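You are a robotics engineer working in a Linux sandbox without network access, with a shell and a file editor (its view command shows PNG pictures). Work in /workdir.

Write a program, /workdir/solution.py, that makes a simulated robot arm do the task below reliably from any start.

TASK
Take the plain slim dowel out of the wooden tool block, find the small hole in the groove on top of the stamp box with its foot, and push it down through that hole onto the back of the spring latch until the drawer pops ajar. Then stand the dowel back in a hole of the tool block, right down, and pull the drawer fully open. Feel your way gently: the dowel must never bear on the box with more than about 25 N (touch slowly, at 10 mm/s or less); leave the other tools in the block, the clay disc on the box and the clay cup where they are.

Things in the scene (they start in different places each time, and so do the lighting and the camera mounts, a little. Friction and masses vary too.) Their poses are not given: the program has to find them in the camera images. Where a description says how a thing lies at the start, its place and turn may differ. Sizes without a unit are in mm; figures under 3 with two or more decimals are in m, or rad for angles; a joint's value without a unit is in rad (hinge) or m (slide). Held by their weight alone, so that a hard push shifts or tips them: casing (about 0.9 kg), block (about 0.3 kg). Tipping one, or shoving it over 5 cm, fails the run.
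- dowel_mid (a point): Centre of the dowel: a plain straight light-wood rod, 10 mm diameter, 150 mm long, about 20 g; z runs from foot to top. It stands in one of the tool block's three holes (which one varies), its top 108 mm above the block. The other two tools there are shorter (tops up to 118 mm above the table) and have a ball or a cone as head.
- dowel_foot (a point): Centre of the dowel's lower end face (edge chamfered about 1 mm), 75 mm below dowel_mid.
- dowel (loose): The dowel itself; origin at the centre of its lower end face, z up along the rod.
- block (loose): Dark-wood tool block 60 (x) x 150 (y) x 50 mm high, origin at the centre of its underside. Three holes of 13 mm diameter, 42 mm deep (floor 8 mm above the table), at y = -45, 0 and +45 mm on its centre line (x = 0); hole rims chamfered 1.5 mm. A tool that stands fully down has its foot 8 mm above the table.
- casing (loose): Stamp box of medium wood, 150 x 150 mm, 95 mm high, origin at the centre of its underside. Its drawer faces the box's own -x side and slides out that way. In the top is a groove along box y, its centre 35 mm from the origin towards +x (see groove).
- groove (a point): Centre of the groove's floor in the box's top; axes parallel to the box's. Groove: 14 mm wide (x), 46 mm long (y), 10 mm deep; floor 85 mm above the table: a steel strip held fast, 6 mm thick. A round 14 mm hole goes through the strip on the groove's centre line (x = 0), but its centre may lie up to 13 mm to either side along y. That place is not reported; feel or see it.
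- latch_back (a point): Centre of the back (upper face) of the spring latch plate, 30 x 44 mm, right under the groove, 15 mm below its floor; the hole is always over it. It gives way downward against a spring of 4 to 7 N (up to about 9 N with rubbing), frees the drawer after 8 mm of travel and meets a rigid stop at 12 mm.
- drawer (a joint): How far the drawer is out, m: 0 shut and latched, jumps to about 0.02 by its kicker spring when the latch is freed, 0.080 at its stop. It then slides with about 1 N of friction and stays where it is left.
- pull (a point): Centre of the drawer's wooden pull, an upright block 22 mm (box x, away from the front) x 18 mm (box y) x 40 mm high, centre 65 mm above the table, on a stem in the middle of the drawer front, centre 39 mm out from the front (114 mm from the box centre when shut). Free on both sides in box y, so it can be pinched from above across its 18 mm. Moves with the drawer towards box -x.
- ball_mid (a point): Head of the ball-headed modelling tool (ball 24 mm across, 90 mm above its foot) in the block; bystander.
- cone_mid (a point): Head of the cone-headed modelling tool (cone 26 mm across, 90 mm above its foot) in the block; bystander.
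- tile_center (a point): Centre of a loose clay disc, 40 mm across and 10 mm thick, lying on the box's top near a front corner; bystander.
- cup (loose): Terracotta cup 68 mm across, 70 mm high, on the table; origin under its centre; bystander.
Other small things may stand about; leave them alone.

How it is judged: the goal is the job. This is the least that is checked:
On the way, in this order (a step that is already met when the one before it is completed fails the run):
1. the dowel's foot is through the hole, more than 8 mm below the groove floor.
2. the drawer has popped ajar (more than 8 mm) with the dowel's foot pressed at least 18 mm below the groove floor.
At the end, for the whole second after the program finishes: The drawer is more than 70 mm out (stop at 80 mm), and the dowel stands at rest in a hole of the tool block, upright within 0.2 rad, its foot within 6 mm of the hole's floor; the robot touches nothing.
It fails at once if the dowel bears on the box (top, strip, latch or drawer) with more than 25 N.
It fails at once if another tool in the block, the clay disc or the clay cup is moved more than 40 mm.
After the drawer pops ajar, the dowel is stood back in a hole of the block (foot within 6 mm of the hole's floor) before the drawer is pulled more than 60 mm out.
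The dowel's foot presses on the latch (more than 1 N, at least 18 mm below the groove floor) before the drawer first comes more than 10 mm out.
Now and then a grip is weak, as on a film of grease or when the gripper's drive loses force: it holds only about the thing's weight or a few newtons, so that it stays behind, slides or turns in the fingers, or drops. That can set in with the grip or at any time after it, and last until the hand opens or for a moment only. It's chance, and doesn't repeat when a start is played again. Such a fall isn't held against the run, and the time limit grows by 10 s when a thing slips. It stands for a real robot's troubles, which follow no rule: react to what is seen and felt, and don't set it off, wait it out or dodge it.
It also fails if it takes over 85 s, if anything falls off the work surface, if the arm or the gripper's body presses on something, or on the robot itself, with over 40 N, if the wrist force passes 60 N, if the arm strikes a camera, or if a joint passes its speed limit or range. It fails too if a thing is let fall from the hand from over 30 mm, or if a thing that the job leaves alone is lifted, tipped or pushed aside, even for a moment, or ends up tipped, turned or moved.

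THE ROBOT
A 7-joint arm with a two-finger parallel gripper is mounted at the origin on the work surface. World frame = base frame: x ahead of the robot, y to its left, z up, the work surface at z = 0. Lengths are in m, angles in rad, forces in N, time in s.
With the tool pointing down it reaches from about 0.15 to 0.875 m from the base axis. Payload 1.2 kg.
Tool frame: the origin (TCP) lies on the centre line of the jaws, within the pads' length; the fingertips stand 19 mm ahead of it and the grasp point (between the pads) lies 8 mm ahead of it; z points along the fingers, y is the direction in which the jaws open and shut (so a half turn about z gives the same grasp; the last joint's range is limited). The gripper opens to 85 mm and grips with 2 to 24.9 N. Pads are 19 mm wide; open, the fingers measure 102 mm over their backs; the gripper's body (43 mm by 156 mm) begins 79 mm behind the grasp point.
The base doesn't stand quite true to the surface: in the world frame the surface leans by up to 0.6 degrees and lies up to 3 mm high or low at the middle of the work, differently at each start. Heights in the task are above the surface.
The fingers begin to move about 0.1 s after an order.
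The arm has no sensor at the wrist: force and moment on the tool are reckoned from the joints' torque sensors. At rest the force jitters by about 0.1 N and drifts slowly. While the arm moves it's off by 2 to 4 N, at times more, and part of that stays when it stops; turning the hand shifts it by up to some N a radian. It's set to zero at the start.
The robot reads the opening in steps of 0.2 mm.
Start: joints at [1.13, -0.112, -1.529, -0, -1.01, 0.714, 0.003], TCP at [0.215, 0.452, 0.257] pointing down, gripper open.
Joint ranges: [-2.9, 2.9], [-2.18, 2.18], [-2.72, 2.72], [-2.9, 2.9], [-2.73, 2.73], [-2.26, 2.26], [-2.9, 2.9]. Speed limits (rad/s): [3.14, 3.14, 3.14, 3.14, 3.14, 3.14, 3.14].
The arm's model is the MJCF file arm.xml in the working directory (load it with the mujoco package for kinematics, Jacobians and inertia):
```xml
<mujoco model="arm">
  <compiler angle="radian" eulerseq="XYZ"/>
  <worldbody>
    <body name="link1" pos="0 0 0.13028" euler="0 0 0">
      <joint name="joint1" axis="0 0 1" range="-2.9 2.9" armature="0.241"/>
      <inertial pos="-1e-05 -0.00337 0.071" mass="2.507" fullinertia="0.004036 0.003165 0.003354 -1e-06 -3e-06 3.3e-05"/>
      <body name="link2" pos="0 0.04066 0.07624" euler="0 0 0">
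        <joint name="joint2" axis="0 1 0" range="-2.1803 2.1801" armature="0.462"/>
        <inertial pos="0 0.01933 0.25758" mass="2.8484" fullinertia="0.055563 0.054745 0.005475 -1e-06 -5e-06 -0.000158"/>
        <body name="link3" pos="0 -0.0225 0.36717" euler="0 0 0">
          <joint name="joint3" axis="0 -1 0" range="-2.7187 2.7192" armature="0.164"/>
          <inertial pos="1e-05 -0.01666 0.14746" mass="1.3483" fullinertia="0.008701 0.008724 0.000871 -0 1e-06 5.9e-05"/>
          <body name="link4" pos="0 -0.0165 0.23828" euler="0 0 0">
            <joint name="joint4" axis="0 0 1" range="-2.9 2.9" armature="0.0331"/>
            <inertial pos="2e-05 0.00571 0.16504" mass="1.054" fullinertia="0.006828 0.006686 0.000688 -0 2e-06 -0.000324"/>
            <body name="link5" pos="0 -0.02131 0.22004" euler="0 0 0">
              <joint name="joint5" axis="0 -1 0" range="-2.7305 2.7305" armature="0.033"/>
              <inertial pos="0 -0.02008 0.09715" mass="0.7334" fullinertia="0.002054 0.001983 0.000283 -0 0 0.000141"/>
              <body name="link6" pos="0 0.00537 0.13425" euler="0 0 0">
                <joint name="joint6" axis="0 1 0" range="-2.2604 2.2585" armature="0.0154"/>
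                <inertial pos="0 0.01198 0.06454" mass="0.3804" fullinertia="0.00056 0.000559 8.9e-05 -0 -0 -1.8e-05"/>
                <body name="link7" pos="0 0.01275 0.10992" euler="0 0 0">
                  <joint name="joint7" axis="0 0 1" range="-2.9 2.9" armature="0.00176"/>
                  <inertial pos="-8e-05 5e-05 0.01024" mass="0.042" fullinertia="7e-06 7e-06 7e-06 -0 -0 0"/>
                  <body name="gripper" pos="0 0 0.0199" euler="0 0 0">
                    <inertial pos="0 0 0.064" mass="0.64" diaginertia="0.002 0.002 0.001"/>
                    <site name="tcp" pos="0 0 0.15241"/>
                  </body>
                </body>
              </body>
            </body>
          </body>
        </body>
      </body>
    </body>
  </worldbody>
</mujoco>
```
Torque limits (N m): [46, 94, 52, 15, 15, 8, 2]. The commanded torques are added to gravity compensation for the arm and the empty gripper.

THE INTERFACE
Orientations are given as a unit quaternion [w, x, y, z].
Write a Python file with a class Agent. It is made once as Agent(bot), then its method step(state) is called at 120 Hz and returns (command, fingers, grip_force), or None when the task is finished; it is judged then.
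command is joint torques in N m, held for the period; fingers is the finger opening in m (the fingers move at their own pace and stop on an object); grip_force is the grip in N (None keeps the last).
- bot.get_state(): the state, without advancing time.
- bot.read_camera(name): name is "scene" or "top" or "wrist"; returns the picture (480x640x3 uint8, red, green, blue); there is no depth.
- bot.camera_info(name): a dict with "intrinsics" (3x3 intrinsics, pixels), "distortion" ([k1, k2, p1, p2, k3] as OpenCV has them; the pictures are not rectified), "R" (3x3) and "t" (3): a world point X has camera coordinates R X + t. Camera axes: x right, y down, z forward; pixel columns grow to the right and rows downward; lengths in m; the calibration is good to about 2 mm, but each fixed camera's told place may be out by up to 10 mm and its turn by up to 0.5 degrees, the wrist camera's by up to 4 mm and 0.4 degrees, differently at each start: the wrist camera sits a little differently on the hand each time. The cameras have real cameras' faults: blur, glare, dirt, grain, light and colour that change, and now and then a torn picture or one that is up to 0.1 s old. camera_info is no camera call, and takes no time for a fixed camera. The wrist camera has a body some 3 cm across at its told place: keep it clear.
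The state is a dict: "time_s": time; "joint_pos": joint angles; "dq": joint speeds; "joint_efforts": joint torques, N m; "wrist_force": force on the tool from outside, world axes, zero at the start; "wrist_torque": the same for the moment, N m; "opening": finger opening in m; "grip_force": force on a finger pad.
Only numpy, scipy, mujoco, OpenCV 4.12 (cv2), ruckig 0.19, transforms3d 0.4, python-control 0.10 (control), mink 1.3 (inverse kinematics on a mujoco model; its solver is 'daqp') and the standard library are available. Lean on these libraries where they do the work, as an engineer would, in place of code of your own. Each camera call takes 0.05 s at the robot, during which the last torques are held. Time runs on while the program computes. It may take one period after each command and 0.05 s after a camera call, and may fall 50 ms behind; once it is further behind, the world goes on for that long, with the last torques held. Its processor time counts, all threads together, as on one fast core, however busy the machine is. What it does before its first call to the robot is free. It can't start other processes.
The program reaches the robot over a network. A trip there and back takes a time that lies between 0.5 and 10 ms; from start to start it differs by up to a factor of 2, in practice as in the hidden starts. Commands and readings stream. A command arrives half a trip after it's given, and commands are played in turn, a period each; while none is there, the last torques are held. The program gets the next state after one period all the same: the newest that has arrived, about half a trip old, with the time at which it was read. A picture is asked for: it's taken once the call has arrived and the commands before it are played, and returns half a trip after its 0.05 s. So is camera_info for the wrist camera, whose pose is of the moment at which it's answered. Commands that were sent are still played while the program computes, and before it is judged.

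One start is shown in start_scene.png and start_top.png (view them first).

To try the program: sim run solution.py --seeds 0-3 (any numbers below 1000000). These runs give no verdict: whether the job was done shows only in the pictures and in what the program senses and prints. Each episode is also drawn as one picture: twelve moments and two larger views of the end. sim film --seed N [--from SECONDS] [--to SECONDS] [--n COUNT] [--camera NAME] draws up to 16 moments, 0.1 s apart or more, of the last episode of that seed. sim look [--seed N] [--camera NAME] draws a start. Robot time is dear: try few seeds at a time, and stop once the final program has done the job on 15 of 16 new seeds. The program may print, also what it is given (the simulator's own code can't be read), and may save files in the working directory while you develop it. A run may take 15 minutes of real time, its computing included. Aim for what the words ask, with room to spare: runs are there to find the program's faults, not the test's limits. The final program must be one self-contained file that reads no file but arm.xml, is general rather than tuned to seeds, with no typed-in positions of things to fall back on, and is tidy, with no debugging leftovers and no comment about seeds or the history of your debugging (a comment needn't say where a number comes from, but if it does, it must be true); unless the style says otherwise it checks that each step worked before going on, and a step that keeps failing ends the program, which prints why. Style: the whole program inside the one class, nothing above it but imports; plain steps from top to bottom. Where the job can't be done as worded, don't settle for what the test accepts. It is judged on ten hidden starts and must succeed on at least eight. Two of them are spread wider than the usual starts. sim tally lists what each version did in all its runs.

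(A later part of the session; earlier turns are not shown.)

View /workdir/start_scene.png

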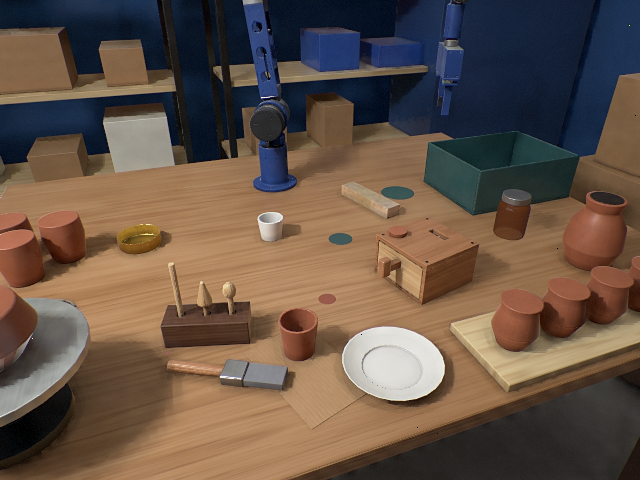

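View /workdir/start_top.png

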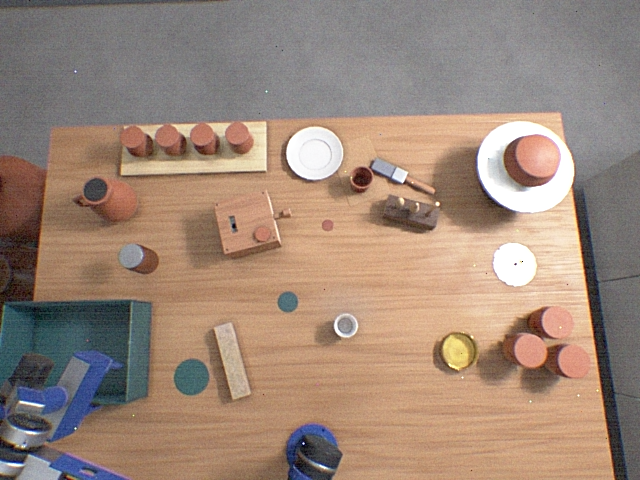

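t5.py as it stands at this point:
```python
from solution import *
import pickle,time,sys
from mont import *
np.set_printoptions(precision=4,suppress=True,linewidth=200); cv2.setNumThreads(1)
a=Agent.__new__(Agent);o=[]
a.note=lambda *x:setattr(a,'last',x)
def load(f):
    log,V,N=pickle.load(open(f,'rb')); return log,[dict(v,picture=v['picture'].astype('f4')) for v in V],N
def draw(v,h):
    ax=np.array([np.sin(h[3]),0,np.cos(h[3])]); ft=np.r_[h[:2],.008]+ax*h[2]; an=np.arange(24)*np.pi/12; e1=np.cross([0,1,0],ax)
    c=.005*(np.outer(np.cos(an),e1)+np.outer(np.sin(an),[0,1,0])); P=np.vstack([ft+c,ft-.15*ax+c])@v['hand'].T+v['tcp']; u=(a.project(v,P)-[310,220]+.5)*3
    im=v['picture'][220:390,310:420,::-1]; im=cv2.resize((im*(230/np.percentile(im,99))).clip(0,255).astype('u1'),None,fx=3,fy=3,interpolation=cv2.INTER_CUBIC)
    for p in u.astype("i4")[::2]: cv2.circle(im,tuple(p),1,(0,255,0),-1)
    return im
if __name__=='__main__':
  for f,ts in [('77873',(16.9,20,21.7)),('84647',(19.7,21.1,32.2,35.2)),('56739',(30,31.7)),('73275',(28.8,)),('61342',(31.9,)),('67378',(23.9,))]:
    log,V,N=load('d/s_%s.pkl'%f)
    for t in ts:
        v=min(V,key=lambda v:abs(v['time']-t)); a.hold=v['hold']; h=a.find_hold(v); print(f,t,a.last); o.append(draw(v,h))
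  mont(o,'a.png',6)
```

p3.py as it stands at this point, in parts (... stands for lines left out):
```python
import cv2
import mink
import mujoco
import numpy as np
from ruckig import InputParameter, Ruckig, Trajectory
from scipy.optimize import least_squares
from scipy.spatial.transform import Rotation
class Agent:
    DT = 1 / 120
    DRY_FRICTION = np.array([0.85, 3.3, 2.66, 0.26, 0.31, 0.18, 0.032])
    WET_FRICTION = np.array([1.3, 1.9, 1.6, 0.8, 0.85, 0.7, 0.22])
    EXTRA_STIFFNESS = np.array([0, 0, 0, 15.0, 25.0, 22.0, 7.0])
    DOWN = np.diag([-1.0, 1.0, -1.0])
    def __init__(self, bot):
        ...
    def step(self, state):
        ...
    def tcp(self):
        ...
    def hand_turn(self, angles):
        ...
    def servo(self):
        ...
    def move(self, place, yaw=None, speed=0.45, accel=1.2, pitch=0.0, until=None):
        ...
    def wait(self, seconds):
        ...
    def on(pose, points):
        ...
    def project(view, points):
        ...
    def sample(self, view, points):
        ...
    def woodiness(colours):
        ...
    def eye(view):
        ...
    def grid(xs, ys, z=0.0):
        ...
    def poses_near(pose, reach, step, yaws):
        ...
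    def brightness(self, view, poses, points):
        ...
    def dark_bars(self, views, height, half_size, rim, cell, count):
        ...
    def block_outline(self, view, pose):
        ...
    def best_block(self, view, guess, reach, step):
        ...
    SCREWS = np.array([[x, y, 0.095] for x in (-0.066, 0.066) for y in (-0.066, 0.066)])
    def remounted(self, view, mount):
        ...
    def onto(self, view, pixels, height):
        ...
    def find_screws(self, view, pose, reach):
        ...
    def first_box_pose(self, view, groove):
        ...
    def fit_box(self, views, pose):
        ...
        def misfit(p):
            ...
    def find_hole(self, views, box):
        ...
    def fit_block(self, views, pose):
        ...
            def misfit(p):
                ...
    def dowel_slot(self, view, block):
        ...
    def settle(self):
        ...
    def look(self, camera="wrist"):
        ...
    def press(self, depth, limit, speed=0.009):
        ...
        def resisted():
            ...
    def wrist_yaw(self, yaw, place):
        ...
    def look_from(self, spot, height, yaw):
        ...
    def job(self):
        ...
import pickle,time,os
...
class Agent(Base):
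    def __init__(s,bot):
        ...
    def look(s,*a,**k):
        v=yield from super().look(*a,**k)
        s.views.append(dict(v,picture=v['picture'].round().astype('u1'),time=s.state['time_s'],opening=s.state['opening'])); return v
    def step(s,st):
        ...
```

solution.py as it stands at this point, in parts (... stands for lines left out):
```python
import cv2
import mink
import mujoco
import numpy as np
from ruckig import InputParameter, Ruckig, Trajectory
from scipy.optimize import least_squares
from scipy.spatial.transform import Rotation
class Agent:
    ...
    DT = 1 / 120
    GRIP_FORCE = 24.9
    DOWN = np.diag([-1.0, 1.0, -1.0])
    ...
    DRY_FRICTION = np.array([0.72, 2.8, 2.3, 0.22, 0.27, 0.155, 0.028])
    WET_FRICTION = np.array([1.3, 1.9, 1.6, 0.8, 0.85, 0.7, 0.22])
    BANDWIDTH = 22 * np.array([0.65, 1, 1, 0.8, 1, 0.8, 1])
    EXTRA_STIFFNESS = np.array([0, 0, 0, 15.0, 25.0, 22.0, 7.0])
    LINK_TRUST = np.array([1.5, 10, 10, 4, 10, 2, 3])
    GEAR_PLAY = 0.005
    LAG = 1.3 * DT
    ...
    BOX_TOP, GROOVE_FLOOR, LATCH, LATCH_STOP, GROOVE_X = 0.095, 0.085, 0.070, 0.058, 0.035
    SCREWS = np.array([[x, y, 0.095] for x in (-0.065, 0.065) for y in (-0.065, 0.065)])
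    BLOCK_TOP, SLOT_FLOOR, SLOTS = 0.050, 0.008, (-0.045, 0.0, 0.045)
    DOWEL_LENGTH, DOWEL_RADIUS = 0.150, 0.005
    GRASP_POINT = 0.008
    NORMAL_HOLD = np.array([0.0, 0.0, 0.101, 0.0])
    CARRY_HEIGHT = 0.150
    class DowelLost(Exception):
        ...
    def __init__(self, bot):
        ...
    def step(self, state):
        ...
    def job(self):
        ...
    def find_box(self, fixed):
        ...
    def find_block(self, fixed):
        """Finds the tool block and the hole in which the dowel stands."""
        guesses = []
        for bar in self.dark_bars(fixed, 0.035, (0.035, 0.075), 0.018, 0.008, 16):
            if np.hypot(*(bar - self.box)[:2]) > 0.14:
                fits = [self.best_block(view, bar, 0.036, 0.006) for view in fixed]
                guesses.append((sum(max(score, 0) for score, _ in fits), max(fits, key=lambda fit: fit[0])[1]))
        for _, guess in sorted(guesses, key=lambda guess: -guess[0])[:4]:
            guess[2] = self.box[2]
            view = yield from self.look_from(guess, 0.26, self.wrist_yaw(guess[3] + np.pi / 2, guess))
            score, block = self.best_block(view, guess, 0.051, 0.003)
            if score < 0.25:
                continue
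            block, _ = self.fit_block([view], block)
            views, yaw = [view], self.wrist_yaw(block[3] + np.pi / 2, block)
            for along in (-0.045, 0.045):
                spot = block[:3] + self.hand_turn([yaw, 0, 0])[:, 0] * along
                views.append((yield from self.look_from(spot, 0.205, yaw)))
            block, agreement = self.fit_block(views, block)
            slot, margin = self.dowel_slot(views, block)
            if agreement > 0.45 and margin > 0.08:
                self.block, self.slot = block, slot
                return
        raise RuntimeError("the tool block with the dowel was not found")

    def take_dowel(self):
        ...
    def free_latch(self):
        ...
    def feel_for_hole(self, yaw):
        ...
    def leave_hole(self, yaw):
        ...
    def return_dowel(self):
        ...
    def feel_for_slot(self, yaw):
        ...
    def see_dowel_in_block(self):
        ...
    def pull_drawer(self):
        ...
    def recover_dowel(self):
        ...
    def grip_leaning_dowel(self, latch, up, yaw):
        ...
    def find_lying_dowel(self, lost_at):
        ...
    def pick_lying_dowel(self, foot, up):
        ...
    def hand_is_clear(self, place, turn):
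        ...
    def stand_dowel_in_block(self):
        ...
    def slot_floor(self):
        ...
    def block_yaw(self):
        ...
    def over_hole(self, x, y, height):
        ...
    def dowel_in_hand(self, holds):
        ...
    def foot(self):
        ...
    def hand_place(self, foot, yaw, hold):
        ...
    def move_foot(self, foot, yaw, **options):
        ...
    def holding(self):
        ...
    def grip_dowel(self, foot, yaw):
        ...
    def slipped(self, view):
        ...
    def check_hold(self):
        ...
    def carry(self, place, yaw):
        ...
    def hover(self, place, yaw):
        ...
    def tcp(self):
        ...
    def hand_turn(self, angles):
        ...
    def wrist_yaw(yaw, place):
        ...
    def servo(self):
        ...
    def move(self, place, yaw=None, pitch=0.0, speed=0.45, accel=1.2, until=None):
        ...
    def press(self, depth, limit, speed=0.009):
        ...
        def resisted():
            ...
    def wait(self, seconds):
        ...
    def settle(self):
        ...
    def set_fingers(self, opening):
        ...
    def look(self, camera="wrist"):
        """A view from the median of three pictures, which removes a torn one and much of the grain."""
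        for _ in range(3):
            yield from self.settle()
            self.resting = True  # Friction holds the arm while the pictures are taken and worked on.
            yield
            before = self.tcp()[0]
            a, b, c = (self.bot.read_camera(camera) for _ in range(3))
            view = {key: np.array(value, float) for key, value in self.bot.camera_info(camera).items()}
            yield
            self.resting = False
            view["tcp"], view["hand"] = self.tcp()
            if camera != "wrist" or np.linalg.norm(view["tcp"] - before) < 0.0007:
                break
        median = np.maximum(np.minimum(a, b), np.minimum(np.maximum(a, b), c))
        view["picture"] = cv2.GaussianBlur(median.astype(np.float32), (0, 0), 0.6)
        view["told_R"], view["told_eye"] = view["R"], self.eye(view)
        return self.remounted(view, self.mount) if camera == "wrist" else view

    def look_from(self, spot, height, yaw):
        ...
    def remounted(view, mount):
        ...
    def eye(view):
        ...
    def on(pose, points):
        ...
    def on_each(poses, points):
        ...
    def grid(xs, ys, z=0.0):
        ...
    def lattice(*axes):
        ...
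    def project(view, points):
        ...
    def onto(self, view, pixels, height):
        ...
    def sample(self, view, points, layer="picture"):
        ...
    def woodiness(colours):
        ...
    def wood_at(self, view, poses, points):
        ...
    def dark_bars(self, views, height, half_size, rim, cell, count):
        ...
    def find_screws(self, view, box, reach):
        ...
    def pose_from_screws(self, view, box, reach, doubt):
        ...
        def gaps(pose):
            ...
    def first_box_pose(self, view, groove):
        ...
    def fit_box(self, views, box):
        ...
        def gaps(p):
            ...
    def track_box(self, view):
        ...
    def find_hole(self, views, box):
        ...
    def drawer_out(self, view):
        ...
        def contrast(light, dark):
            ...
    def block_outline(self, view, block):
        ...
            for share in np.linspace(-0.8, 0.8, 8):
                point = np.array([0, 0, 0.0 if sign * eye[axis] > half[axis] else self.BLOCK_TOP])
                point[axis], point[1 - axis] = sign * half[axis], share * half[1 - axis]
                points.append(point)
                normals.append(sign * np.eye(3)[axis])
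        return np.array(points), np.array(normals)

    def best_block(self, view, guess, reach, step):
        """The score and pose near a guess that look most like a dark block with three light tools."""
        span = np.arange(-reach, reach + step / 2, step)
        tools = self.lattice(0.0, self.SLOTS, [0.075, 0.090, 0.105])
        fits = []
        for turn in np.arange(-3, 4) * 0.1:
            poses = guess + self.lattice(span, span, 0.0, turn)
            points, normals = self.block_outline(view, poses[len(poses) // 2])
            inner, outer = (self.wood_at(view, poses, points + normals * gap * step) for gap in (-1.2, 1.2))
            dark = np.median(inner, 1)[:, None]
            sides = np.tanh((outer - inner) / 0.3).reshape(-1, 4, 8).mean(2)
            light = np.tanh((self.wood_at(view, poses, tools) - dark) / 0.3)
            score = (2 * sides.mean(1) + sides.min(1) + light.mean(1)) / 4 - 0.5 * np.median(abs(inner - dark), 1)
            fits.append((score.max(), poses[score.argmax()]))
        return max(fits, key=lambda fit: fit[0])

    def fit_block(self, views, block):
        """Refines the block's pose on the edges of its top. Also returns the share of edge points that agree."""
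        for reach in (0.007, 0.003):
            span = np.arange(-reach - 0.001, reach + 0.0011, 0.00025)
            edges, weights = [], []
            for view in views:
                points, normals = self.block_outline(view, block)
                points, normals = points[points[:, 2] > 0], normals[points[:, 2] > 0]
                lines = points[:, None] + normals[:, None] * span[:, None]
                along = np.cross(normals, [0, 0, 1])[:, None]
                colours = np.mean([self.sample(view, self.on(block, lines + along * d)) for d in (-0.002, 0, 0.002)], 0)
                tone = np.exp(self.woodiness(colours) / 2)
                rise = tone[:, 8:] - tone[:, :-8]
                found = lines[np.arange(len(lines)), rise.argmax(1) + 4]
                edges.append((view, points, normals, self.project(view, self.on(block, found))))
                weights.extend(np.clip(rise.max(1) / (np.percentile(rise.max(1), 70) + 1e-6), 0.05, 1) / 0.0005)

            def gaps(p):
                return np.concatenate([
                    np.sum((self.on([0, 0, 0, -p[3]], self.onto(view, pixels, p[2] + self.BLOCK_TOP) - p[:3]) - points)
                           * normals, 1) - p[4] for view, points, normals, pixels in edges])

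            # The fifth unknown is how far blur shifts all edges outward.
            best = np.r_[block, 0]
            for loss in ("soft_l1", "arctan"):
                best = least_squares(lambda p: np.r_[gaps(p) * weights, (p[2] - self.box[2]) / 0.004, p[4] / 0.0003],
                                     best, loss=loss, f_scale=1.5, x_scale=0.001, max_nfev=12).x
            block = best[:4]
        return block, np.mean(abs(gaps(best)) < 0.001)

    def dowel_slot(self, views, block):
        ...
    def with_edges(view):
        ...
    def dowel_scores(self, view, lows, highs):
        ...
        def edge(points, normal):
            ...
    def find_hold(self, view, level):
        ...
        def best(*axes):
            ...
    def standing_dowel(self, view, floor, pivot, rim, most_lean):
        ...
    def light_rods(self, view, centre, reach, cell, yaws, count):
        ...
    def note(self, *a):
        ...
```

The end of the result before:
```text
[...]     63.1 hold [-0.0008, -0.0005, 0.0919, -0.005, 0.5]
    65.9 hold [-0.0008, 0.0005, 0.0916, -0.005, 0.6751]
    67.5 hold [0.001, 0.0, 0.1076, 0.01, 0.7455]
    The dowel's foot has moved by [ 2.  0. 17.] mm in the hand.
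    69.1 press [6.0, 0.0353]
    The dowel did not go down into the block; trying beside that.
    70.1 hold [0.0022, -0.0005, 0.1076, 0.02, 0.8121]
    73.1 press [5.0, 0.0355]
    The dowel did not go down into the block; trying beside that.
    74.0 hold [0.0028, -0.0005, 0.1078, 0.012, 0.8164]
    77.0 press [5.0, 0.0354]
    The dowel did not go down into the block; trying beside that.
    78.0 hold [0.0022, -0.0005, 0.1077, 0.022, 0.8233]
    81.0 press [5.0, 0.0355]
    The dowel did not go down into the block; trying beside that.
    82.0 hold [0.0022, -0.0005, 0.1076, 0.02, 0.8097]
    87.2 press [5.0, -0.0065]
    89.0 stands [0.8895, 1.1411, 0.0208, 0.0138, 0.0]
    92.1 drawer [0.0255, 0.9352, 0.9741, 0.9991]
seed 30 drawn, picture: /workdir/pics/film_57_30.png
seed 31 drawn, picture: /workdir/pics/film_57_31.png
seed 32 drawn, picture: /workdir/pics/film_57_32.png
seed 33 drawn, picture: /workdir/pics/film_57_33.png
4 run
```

```bash
cd /workdir; ls -t d | head -3; cat > t7.py <<'E'
from t5 import *
log,V,N=load('d/s_64227.pkl'); print(N); o=[]; a.box=N['box']
for v in V[5:10]:
    im=v['picture'][...,::-1].astype('u1').copy(); b=N['block']
    for p in a.project(v,a.on(b,a.block_outline(v,b)[0])): cv2.circle(im,tuple(p.round().astype(int)),1,(0,255,0),-1)
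    o.append(cv2.resize(im[60:380,200:480],None,fx=1.4,fy=1.4))
mont(o,'a.png',5)
E
python t7.py; sim film --seed 32 --from 22 --to 46 --n 16;  sim film --seed 33 --from 52 --to 86 --n 16 --camera wrist
```

View /workdir/a.png

View /workdir/pics/film_57_32.png

```text
s_65004.pkl
s_64687.pkl
s_64227.pkl
{'box': array([0.4769, 0.1294, 0.0016, 1.5488]), 'block': array([ 0.3394, -0.2958, -0.022 ,  0.3617]), 'mount': array([ 0.003 ,  0.0037, -0.0021,  0.0007, -0.0005]), 'hole': np.float64(0.004400000000000048), 'slot': 0.0}
picture: /workdir/pics/part_0_32.png
picture: /workdir/pics/part_1_33.png
```

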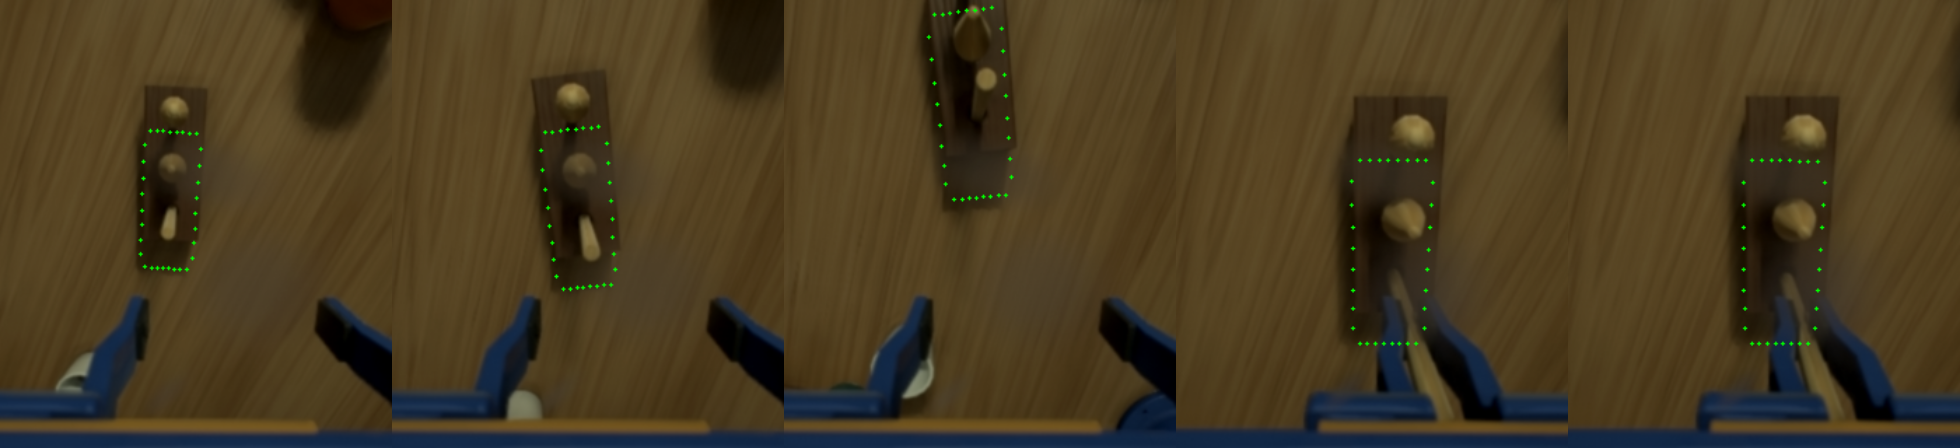

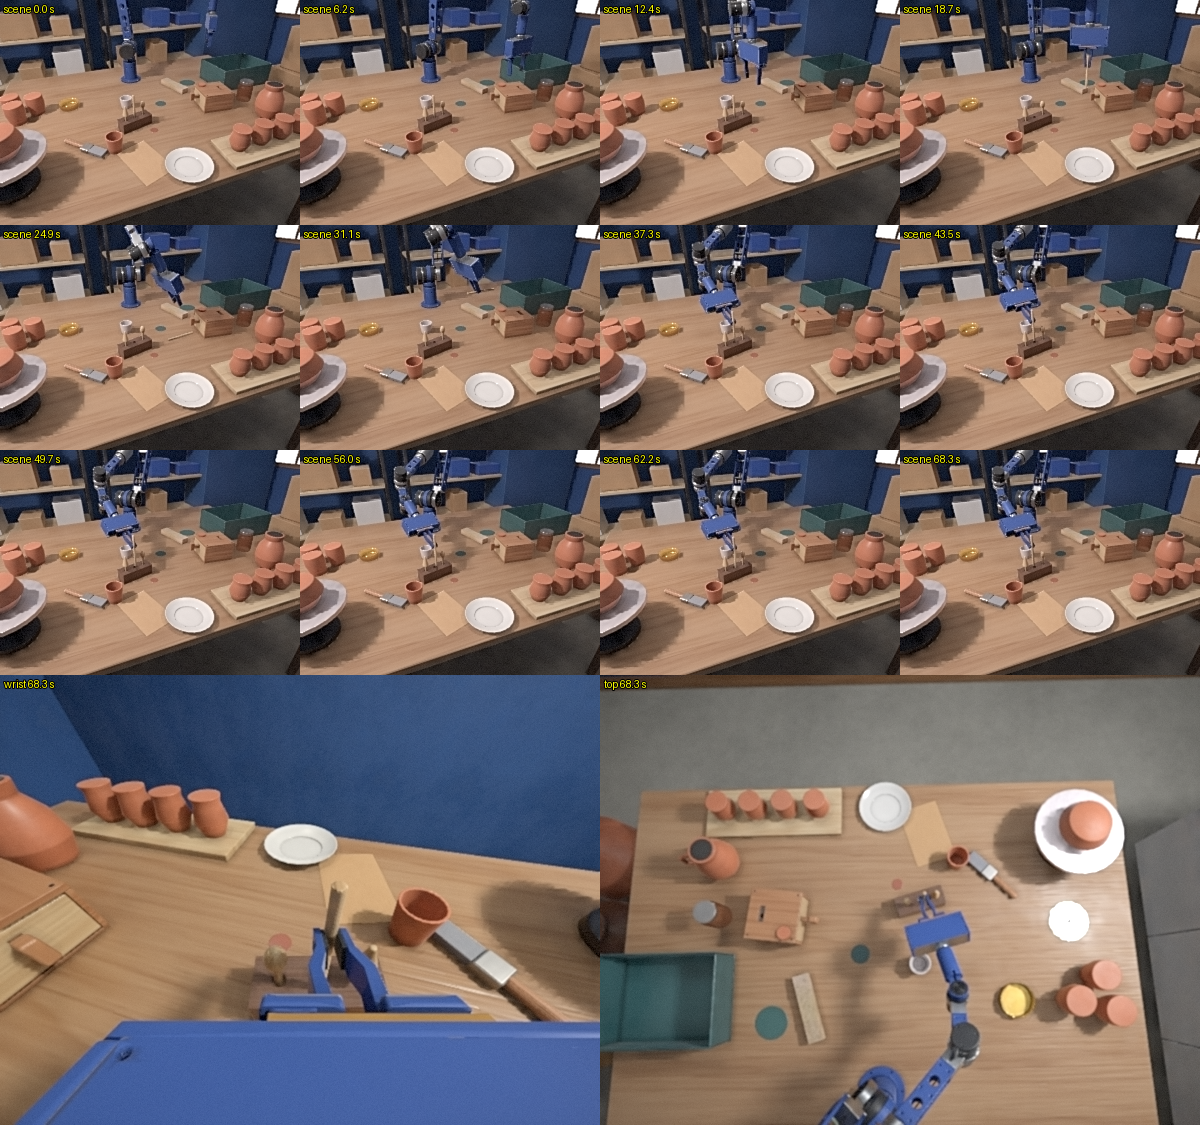

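View /workdir/pics/part_1_33.png

```bash
cd /workdir; sim film --seed 32 --from 28.5 --to 39 --n 12 --camera wrist; cat > t8.py <<'E'
from t5 import *
import matplotlib; matplotlib.use('Agg'); import matplotlib.pyplot as P
f,ax=P.subplots(4,2,figsize=(18,11))
for c,k in enumerate(['64687','65004']):
    log,V,N=load('d/s_%s.pkl'%k); A=lambda k:np.array([l[k] for l in log]); t=A('time_s'); m=(t>22)&(t<48)
    ax[0,c].plot(t[m],A('joint_pos')[m]); ax[0,c].legend('1234567'); ax[1,c].plot(t[m],A('dq')[m]); ax[2,c].plot(t[m],1e3*(A('p')-A('goal')[:,:3])[m]); ax[2,c].set_ylim(-8,8); ax[3,c].plot(t[m],A('opening')[m]*1e3,t[m],A('p')[m,2]*1e3); ax[3,c].set_ylim(0,50)
    print([(round(v['time'],1),v['hold']) for v in V if v['hold'][3]>.5][:1])
for x in ax.flat:x.grid()
P.tight_layout();P.savefig('a.png',dpi=85)
E
python t8.py
```

View /workdir/a.png

View /workdir/pics/part_2_32.png

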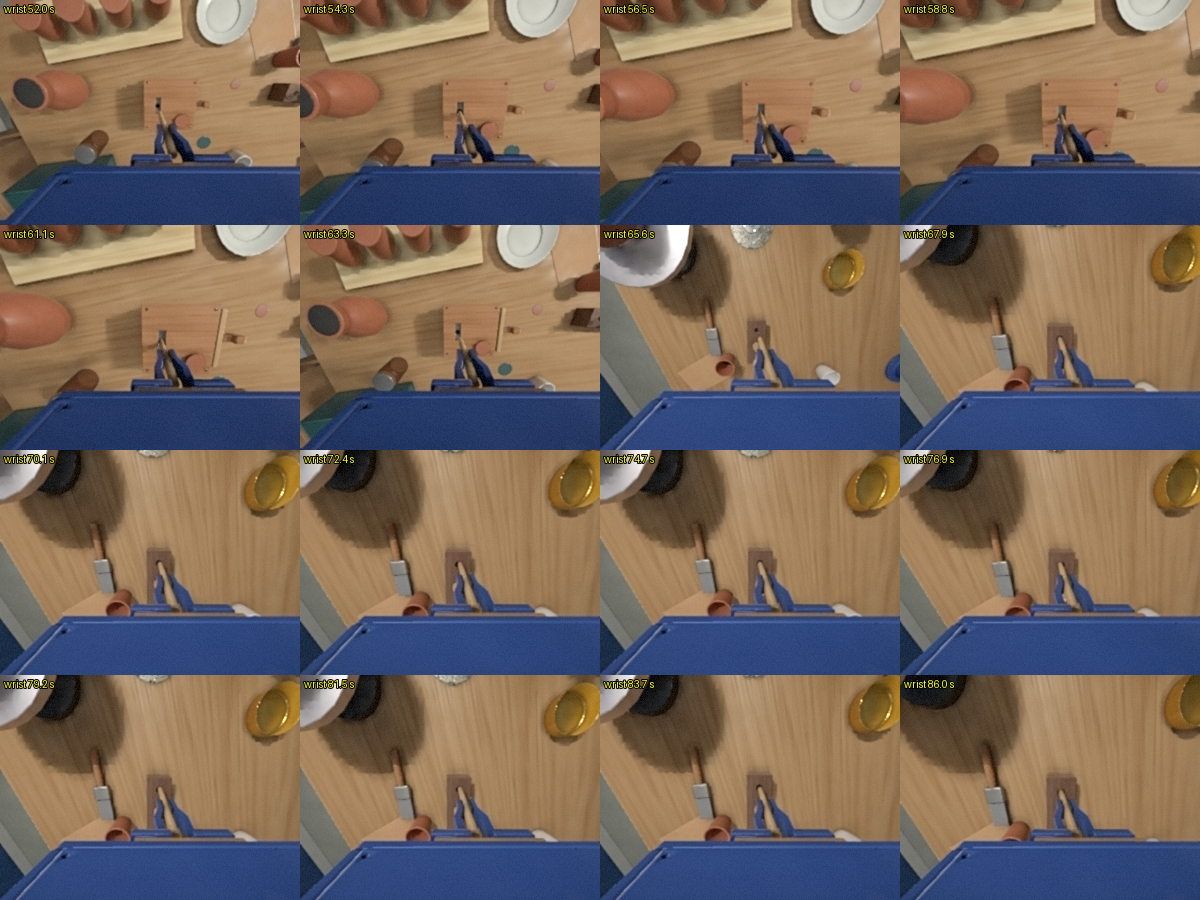

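```text
picture: /workdir/pics/part_2_32.png
[(39.9, array([-0.0191,  0.    ,  0.1125,  1.0472]))]
[(44.7, array([-0.0191,  0.    ,  0.1125,  1.0472]))]
```

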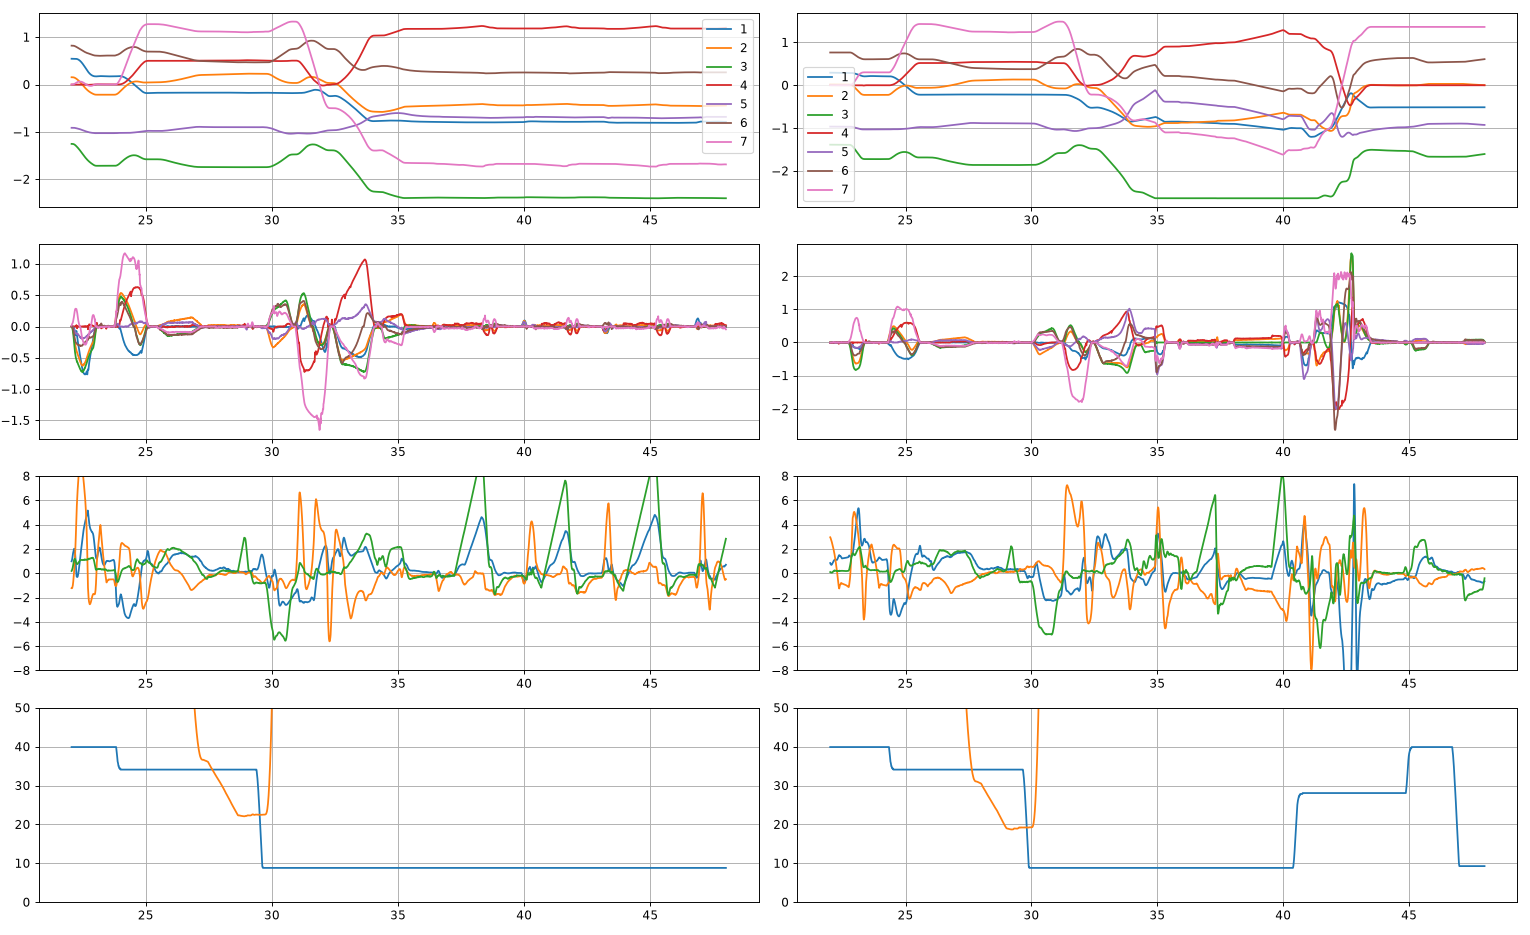

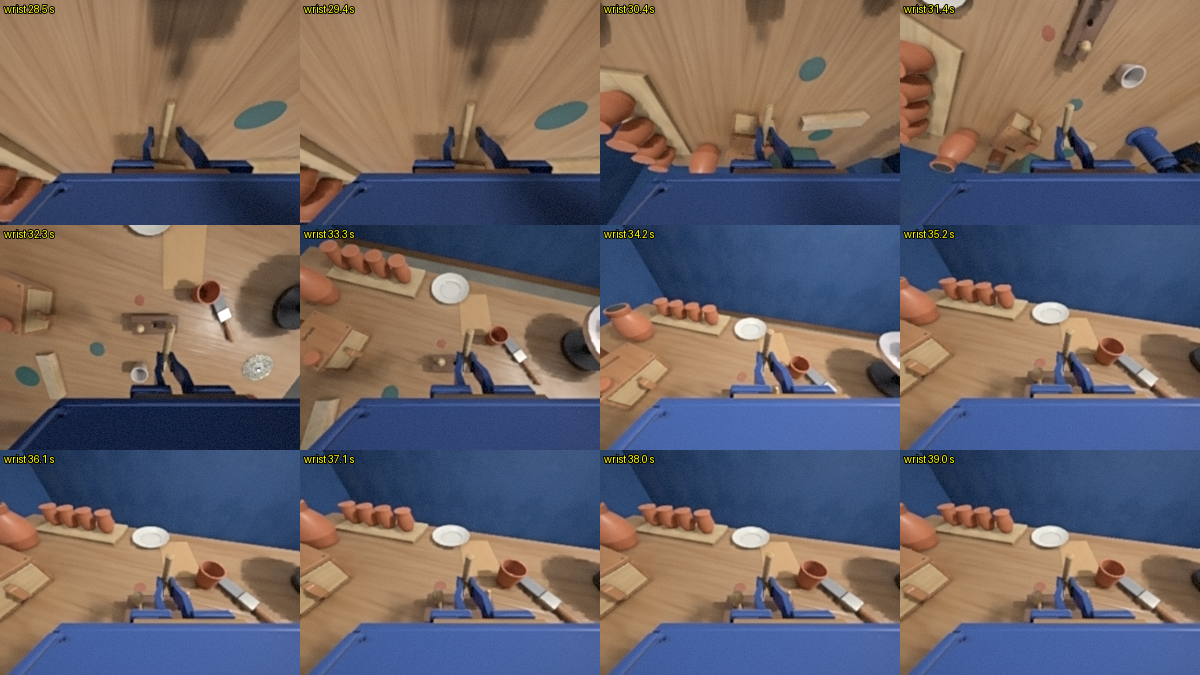

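```bash
cd /workdir; python - <<'E'
s=open('solution.py').read()
def rep(a,b):
    global s
    assert s.count(a)==1,a
    s=s.replace(a,b)
def between(a,b,c):
    global s
    i=s.index(a);j=s.index(b,i); s=s[:i]+c+s[j:]
between("    def best_block(","    def fit_block(",'''    def block_scores(self, view, poses, gap):
        """For poses near each other, how much the view looks like a dark block with three light tools."""
        points, normals = self.block_outline(view, poses[len(poses) // 2])
        inner, outer = (self.wood_at(view, poses, points + normals * side) for side in (-gap, gap))
        dark = np.median(inner, 1)[:, None]
        sides = np.tanh((outer - inner) / 0.3).reshape(-1, 4, 8).mean(2)
        tools = self.wood_at(view, poses, self.lattice(0.0, self.SLOTS, [0.075, 0.090, 0.105]))
        tools = np.tanh((tools - dark) / 0.3).reshape(-1, 3, 3).mean(2)
        evenness = -np.median(abs(inner - dark), 1)
        return (2 * sides.mean(1) + 0.5 * sides.min(1) + tools.mean(1) + tools.min(1) + 2 * evenness) / 4.5

    def best_block(self, views, guess, reach, step):
        """The best score and pose of the block near a guess."""
        span = np.arange(-reach, reach + step / 2, step)
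        fits = []
        for turn in np.arange(-3, 4) * step * 17:
            poses = guess + self.lattice(span, span, 0.0, turn)
            scores = np.mean([self.block_scores(view, poses, 1.2 * step) for view in views], 0)
            fits.append((scores.max(), poses[scores.argmax()]))
        return max(fits, key=lambda fit: fit[0])

''')
rep("self.best_block(view, bar, 0.036, 0.006)","self.best_block([view], bar, 0.036, 0.006)")
between("            score, block = self.best_block(view, guess","                self.block, self.slot = block",'''            score, block = self.best_block([view], guess, 0.052, 0.004)
            if score < 0.25:
                continue
            views, yaw = [view], self.wrist_yaw(block[3] + np.pi / 2, block)
            for along in (-0.045, 0.045):
                spot = block[:3] + self.hand_turn([yaw, 0, 0])[:, 0] * along
                views.append((yield from self.look_from(spot, 0.205, yaw)))
            block, agreement = self.fit_block(views, self.best_block(views, block, 0.050, 0.0025)[1])
            slot, margin = self.dowel_slot(views, block)
            if agreement > 0.4 and margin > 0.06 and abs(block[2] - self.box[2]) < 0.012:
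''')
rep('''        view["picture"] = cv2.GaussianBlur(median.astype(np.float32), (0, 0), 0.6)
''','''        gain = np.float32(max(1.0, 120 / (np.median(median[:340:8, ::8, 1]) + 1)))
        view["picture"] = cv2.GaussianBlur(median * gain, (0, 0), 0.6)
''')
open('solution.py','w').write(s)
E
sed -i "s/picture=v\['picture'\].round().astype('u1')/picture=v['picture'].astype('f2')/" dev.txt
sed -i "s/picture=v\['picture'\].astype('f4'))/picture=v['picture'].astype('f4')*np.float32(max(1,120\/(np.median(v['picture'][:340:8,::8,1])+1))))/" t5.py
cat > t9.py <<'E'
from t5 import *
import glob
from multiprocessing import Pool
def f(fn):
    log,V,N=load(fn); a.box=N['box']; vs=V[5:8]; t=time.time()
    g=np.r_[a.eye(vs[0])[:2],a.box[2],N['block'][3]+.1]
    s1,b1=a.best_block(vs[:1],g,.052,.004); s,b=a.best_block(vs,b1,.05,.0025); bf,ag=a.fit_block(vs,b); t=time.time()-t
    span=np.arange(-.06,.06,.003); P=bf+a.lattice(span,span,0.,0.); P[:,2]=a.box[2]; far=np.hypot(*(P-bf)[:,:2].T)>.010
    S=[a.block_scores(v,P,.003) for v in vs]
    G=[]
    for bar in a.dark_bars(V[:2],.035,(.035,.075),.018,.008,16):
        if np.hypot(*(bar-a.box)[:2])>.14:
            F=[a.best_block([v],bar,.036,.006) for v in V[:2]]; G.append((sum(max(x,0) for x,_ in F),np.hypot(*(max(F,key=lambda x:x[0])[1]-bf)[:2])))
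    good=max([x for x,d in G if d<.045],default=0); bad=max(x for x,d in G if d>.045)
    return '%s one %.2f (riv %.2f) err %2.0f | all %.2f (riv %.2f) | d %s dz %.1f ag %.2f slot %s %.2f %s | fixed %.2f %.2f n%d t%.2f'%(fn[4:9],s1,S[0][far].max(),np.hypot(*(b1-bf)[:2])*1e3,s,np.mean(S,0)[far].max(),((bf-N['block'])*1e3).round(1),(bf[2]-a.box[2])*1e3,ag,*a.dowel_slot(vs,bf),N['slot'],good,bad,sum(d<.045 for x,d in G),t)
for r in Pool(4).map(f,sorted(glob.glob('d/s_*'))): print(r)
E
python t9.py
```

```text
54617 one 0.82 (riv 0.54) err  1 | all 0.71 (riv 0.47) | d [ 0.   0.  -0.1  0.6] dz -4.2 ag 0.82 slot 0.0 0.40 0.0 | fixed 1.52 0.87 n1 t0.25
54647 one 0.65 (riv 0.37) err  4 | all 0.56 (riv 0.27) | d [-0.1 -0.1 -0.3 -0.4] dz -1.2 ag 0.65 slot 0.0 0.30 0.0 | fixed 1.02 0.98 n1 t0.23
54651 one 0.36 (riv 0.32) err  5 | all 0.38 (riv 0.24) | d [-0.5  0.  -1.2 -1.7] dz -3.1 ag 0.46 slot -0.045 0.23 -0.045 | fixed 1.02 0.91 n1 t0.28
54677 one 0.64 (riv 0.39) err  2 | all 0.64 (riv 0.36) | d [ 0.  -0.   0.1 -0.4] dz 0.5 ag 0.78 slot -0.045 0.34 -0.045 | fixed 1.42 0.66 n1 t0.23
56739 one 0.66 (riv 0.32) err  4 | all 0.52 (riv 0.28) | d [ 0.  -0.1  0.1 -0.4] dz -2.4 ag 0.67 slot 0.0 0.30 0.0 | fixed 1.03 0.65 n2 t0.26
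58711 one 0.64 (riv 0.44) err  1 | all 0.61 (riv 0.41) | d [ 0.  -0.  -0.1  0. ] dz 2.1 ag 0.73 slot 0.045 0.24 0.045 | fixed 1.27 0.92 n1 t0.25
58786 one 0.53 (riv 0.35) err  3 | all 0.57 (riv 0.37) | d [-0.  -0.1 -0.1  0.4] dz 2.1 ag 0.79 slot -0.045 0.29 -0.045 | fixed 0.74 0.94 n1 t0.24
58825 one 0.73 (riv 0.45) err  3 | all 0.60 (riv 0.29) | d [-0.1  0.  -0.1  0.4] dz 1.2 ag 0.72 slot 0.0 0.30 0.0 | fixed 1.34 0.75 n1 t0.27
58889 one 0.54 (riv 0.42) err  4 | all 0.53 (riv 0.41) | d [ -0.9   0.4   0.7 -18.2] dz 0.6 ag 0.53 slot 0.045 0.20 0.045 | fixed 1.21 0.69 n1 t0.25
58942 one 0.55 (riv 0.41) err  8 | all 0.52 (riv 0.32) | d [ 0.  -0.3 -0.3 -0.9] dz 2.1 ag 0.83 slot 0.045 0.17 0.045 | fixed 1.24 0.71 n2 t0.31
59513 one 0.55 (riv 0.35) err  3 | all 0.53 (riv 0.30) | d [-0.  -0.1 -0.   1. ] dz 0.7 ag 0.73 slot -0.045 0.28 -0.045 | fixed 1.51 0.93 n2 t0.24
59803 one 0.66 (riv 0.32) err  4 | all 0.54 (riv 0.29) | d [ 0.  -0.1  0.3  0.4] dz -2.7 ag 0.66 slot 0.0 0.29 0.0 | fixed 1.03 0.65 n2 t0.23
60301 one 0.69 (riv 0.47) err  2 | all 0.65 (riv 0.46) | d [-6.   0.   0.   0.3] dz -3.4 ag 0.80 slot 0.045 0.49 0.045 | fixed 1.40 0.92 n2 t0.25
61342 one 0.53 (riv 0.41) err  8 | all 0.51 (riv 0.33) | d [ 0.  -0.2 -0.5 -0. ] dz 1.7 ag 0.80 slot 0.045 0.20 0.045 | fixed 1.24 0.71 n2 t0.24
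64227 one 0.57 (riv 0.33) err  4 | all 0.41 (riv 0.30) | d [ 13.3 -32.8  20.4  17.6] dz -3.3 ag 0.78 slot 0.045 0.49 0.0 | fixed 1.05 0.83 n1 t0.25
64687 one 0.65 (riv 0.43) err  4 | all 0.42 (riv 0.25) | d [ 0.   0.   0.1 -0.7] dz 0.4 ag 0.72 slot 0.0 0.26 0.0 | fixed 1.28 0.70 n2 t0.25
65004 one 0.51 (riv 0.32) err  2 | all 0.40 (riv 0.21) | d [-0.5 -0.2  0.1 -1.9] dz 2.5 ag 0.79 slot 0.0 0.34 0.0 | fixed 1.15 0.83 n1 t0.31
67378 one 0.54 (riv 0.43) err  5 | all 0.51 (riv 0.42) | d [-0.4  0.2 -0.6 -5.3] dz -2.1 ag 0.55 slot 0.045 0.20 0.045 | fixed 1.21 0.69 n1 t0.28
68779 one 0.66 (riv 0.34) err  2 | all 0.59 (riv 0.33) | d [-0.1  0.2  0.   0.3] dz -3.4 ag 0.68 slot -0.045 0.37 -0.045 | fixed 1.14 1.03 n1 t0.27
69363 one 0.64 (riv 0.39) err  2 | all 0.57 (riv 0.34) | d [-0.1 -0.  -0.1 -0.6] dz 1.4 ag 0.64 slot 0.0 0.36 0.0 | fixed 0.68 0.58 n1 t0.26
69440 one 0.62 (riv 0.40) err  1 | all 0.61 (riv 0.40) | d [-0.   0.1  0.4 -0.4] dz -1.1 ag 0.69 slot 0.045 0.50 0.045 | fixed 1.32 0.94 n1 t0.27
69441 one 0.82 (riv 0.46) err  2 | all 0.69 (riv 0.32) | d [0.  0.  0.3 1.3] dz -5.3 ag 0.84 slot 0.0 0.34 0.0 | fixed 1.48 0.91 n1 t0.29
69446 one 0.66 (riv 0.47) err  1 | all 0.48 (riv 0.30) | d [ 0.  -0.1 -0.   0.4] dz -3.4 ag 0.75 slot 0.0 0.33 0.0 | fixed 1.46 0.90 n1 t0.26
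69447 one 0.83 (riv 0.49) err  1 | all 0.68 (riv 0.31) | d [-0.1 -0.1 -0.2 -1.5] dz 1.6 ag 0.81 slot 0.0 0.18 0.0 | fixed 1.01 0.74 n1 t0.27
69464 one 0.63 (riv 0.39) err  6 | all 0.53 (riv 0.30) | d [-0.   0.   0.5  0.8] dz 0.7 ag 0.78 slot 0.0 0.29 0.0 | fixed 1.36 0.84 n2 t0.24
69604 one 0.69 (riv 0.43) err  3 | all 0.53 (riv 0.33) | d [-0.  -0.1 -0.5  0.5] dz -1.2 ag 0.68 slot 0.0 0.37 0.0 | fixed 1.04 0.79 n1 t0.25
73275 one 0.64 (riv 0.43) err  1 | all 0.61 (riv 0.41) | d [-0.   0.1  0.4 -0.3] dz 0.7 ag 0.74 slot 0.045 0.25 0.045 | fixed 1.27 0.92 n1 t0.23
77873 one 0.57 (riv 0.38) err  3 | all 0.58 (riv 0.39) | d [-0.   0.   0.1  0.6] dz 1.9 ag 0.81 slot -0.045 0.28 -0.045 | fixed 0.74 0.94 n1 t0.23
79167 one 0.69 (riv 0.48) err  2 | all 0.65 (riv 0.47) | d [-6.   0.  -0.   0.1] dz -3.8 ag 0.78 slot 0.045 0.48 0.045 | fixed 1.40 0.92 n2 t0.24
84647 one 0.56 (riv 0.36) err  3 | all 0.54 (riv 0.30) | d [-0.   0.   0.   0.1] dz 1.0 ag 0.75 slot -0.045 0.29 -0.045 | fixed 1.51 0.93 n2 t0.24
```

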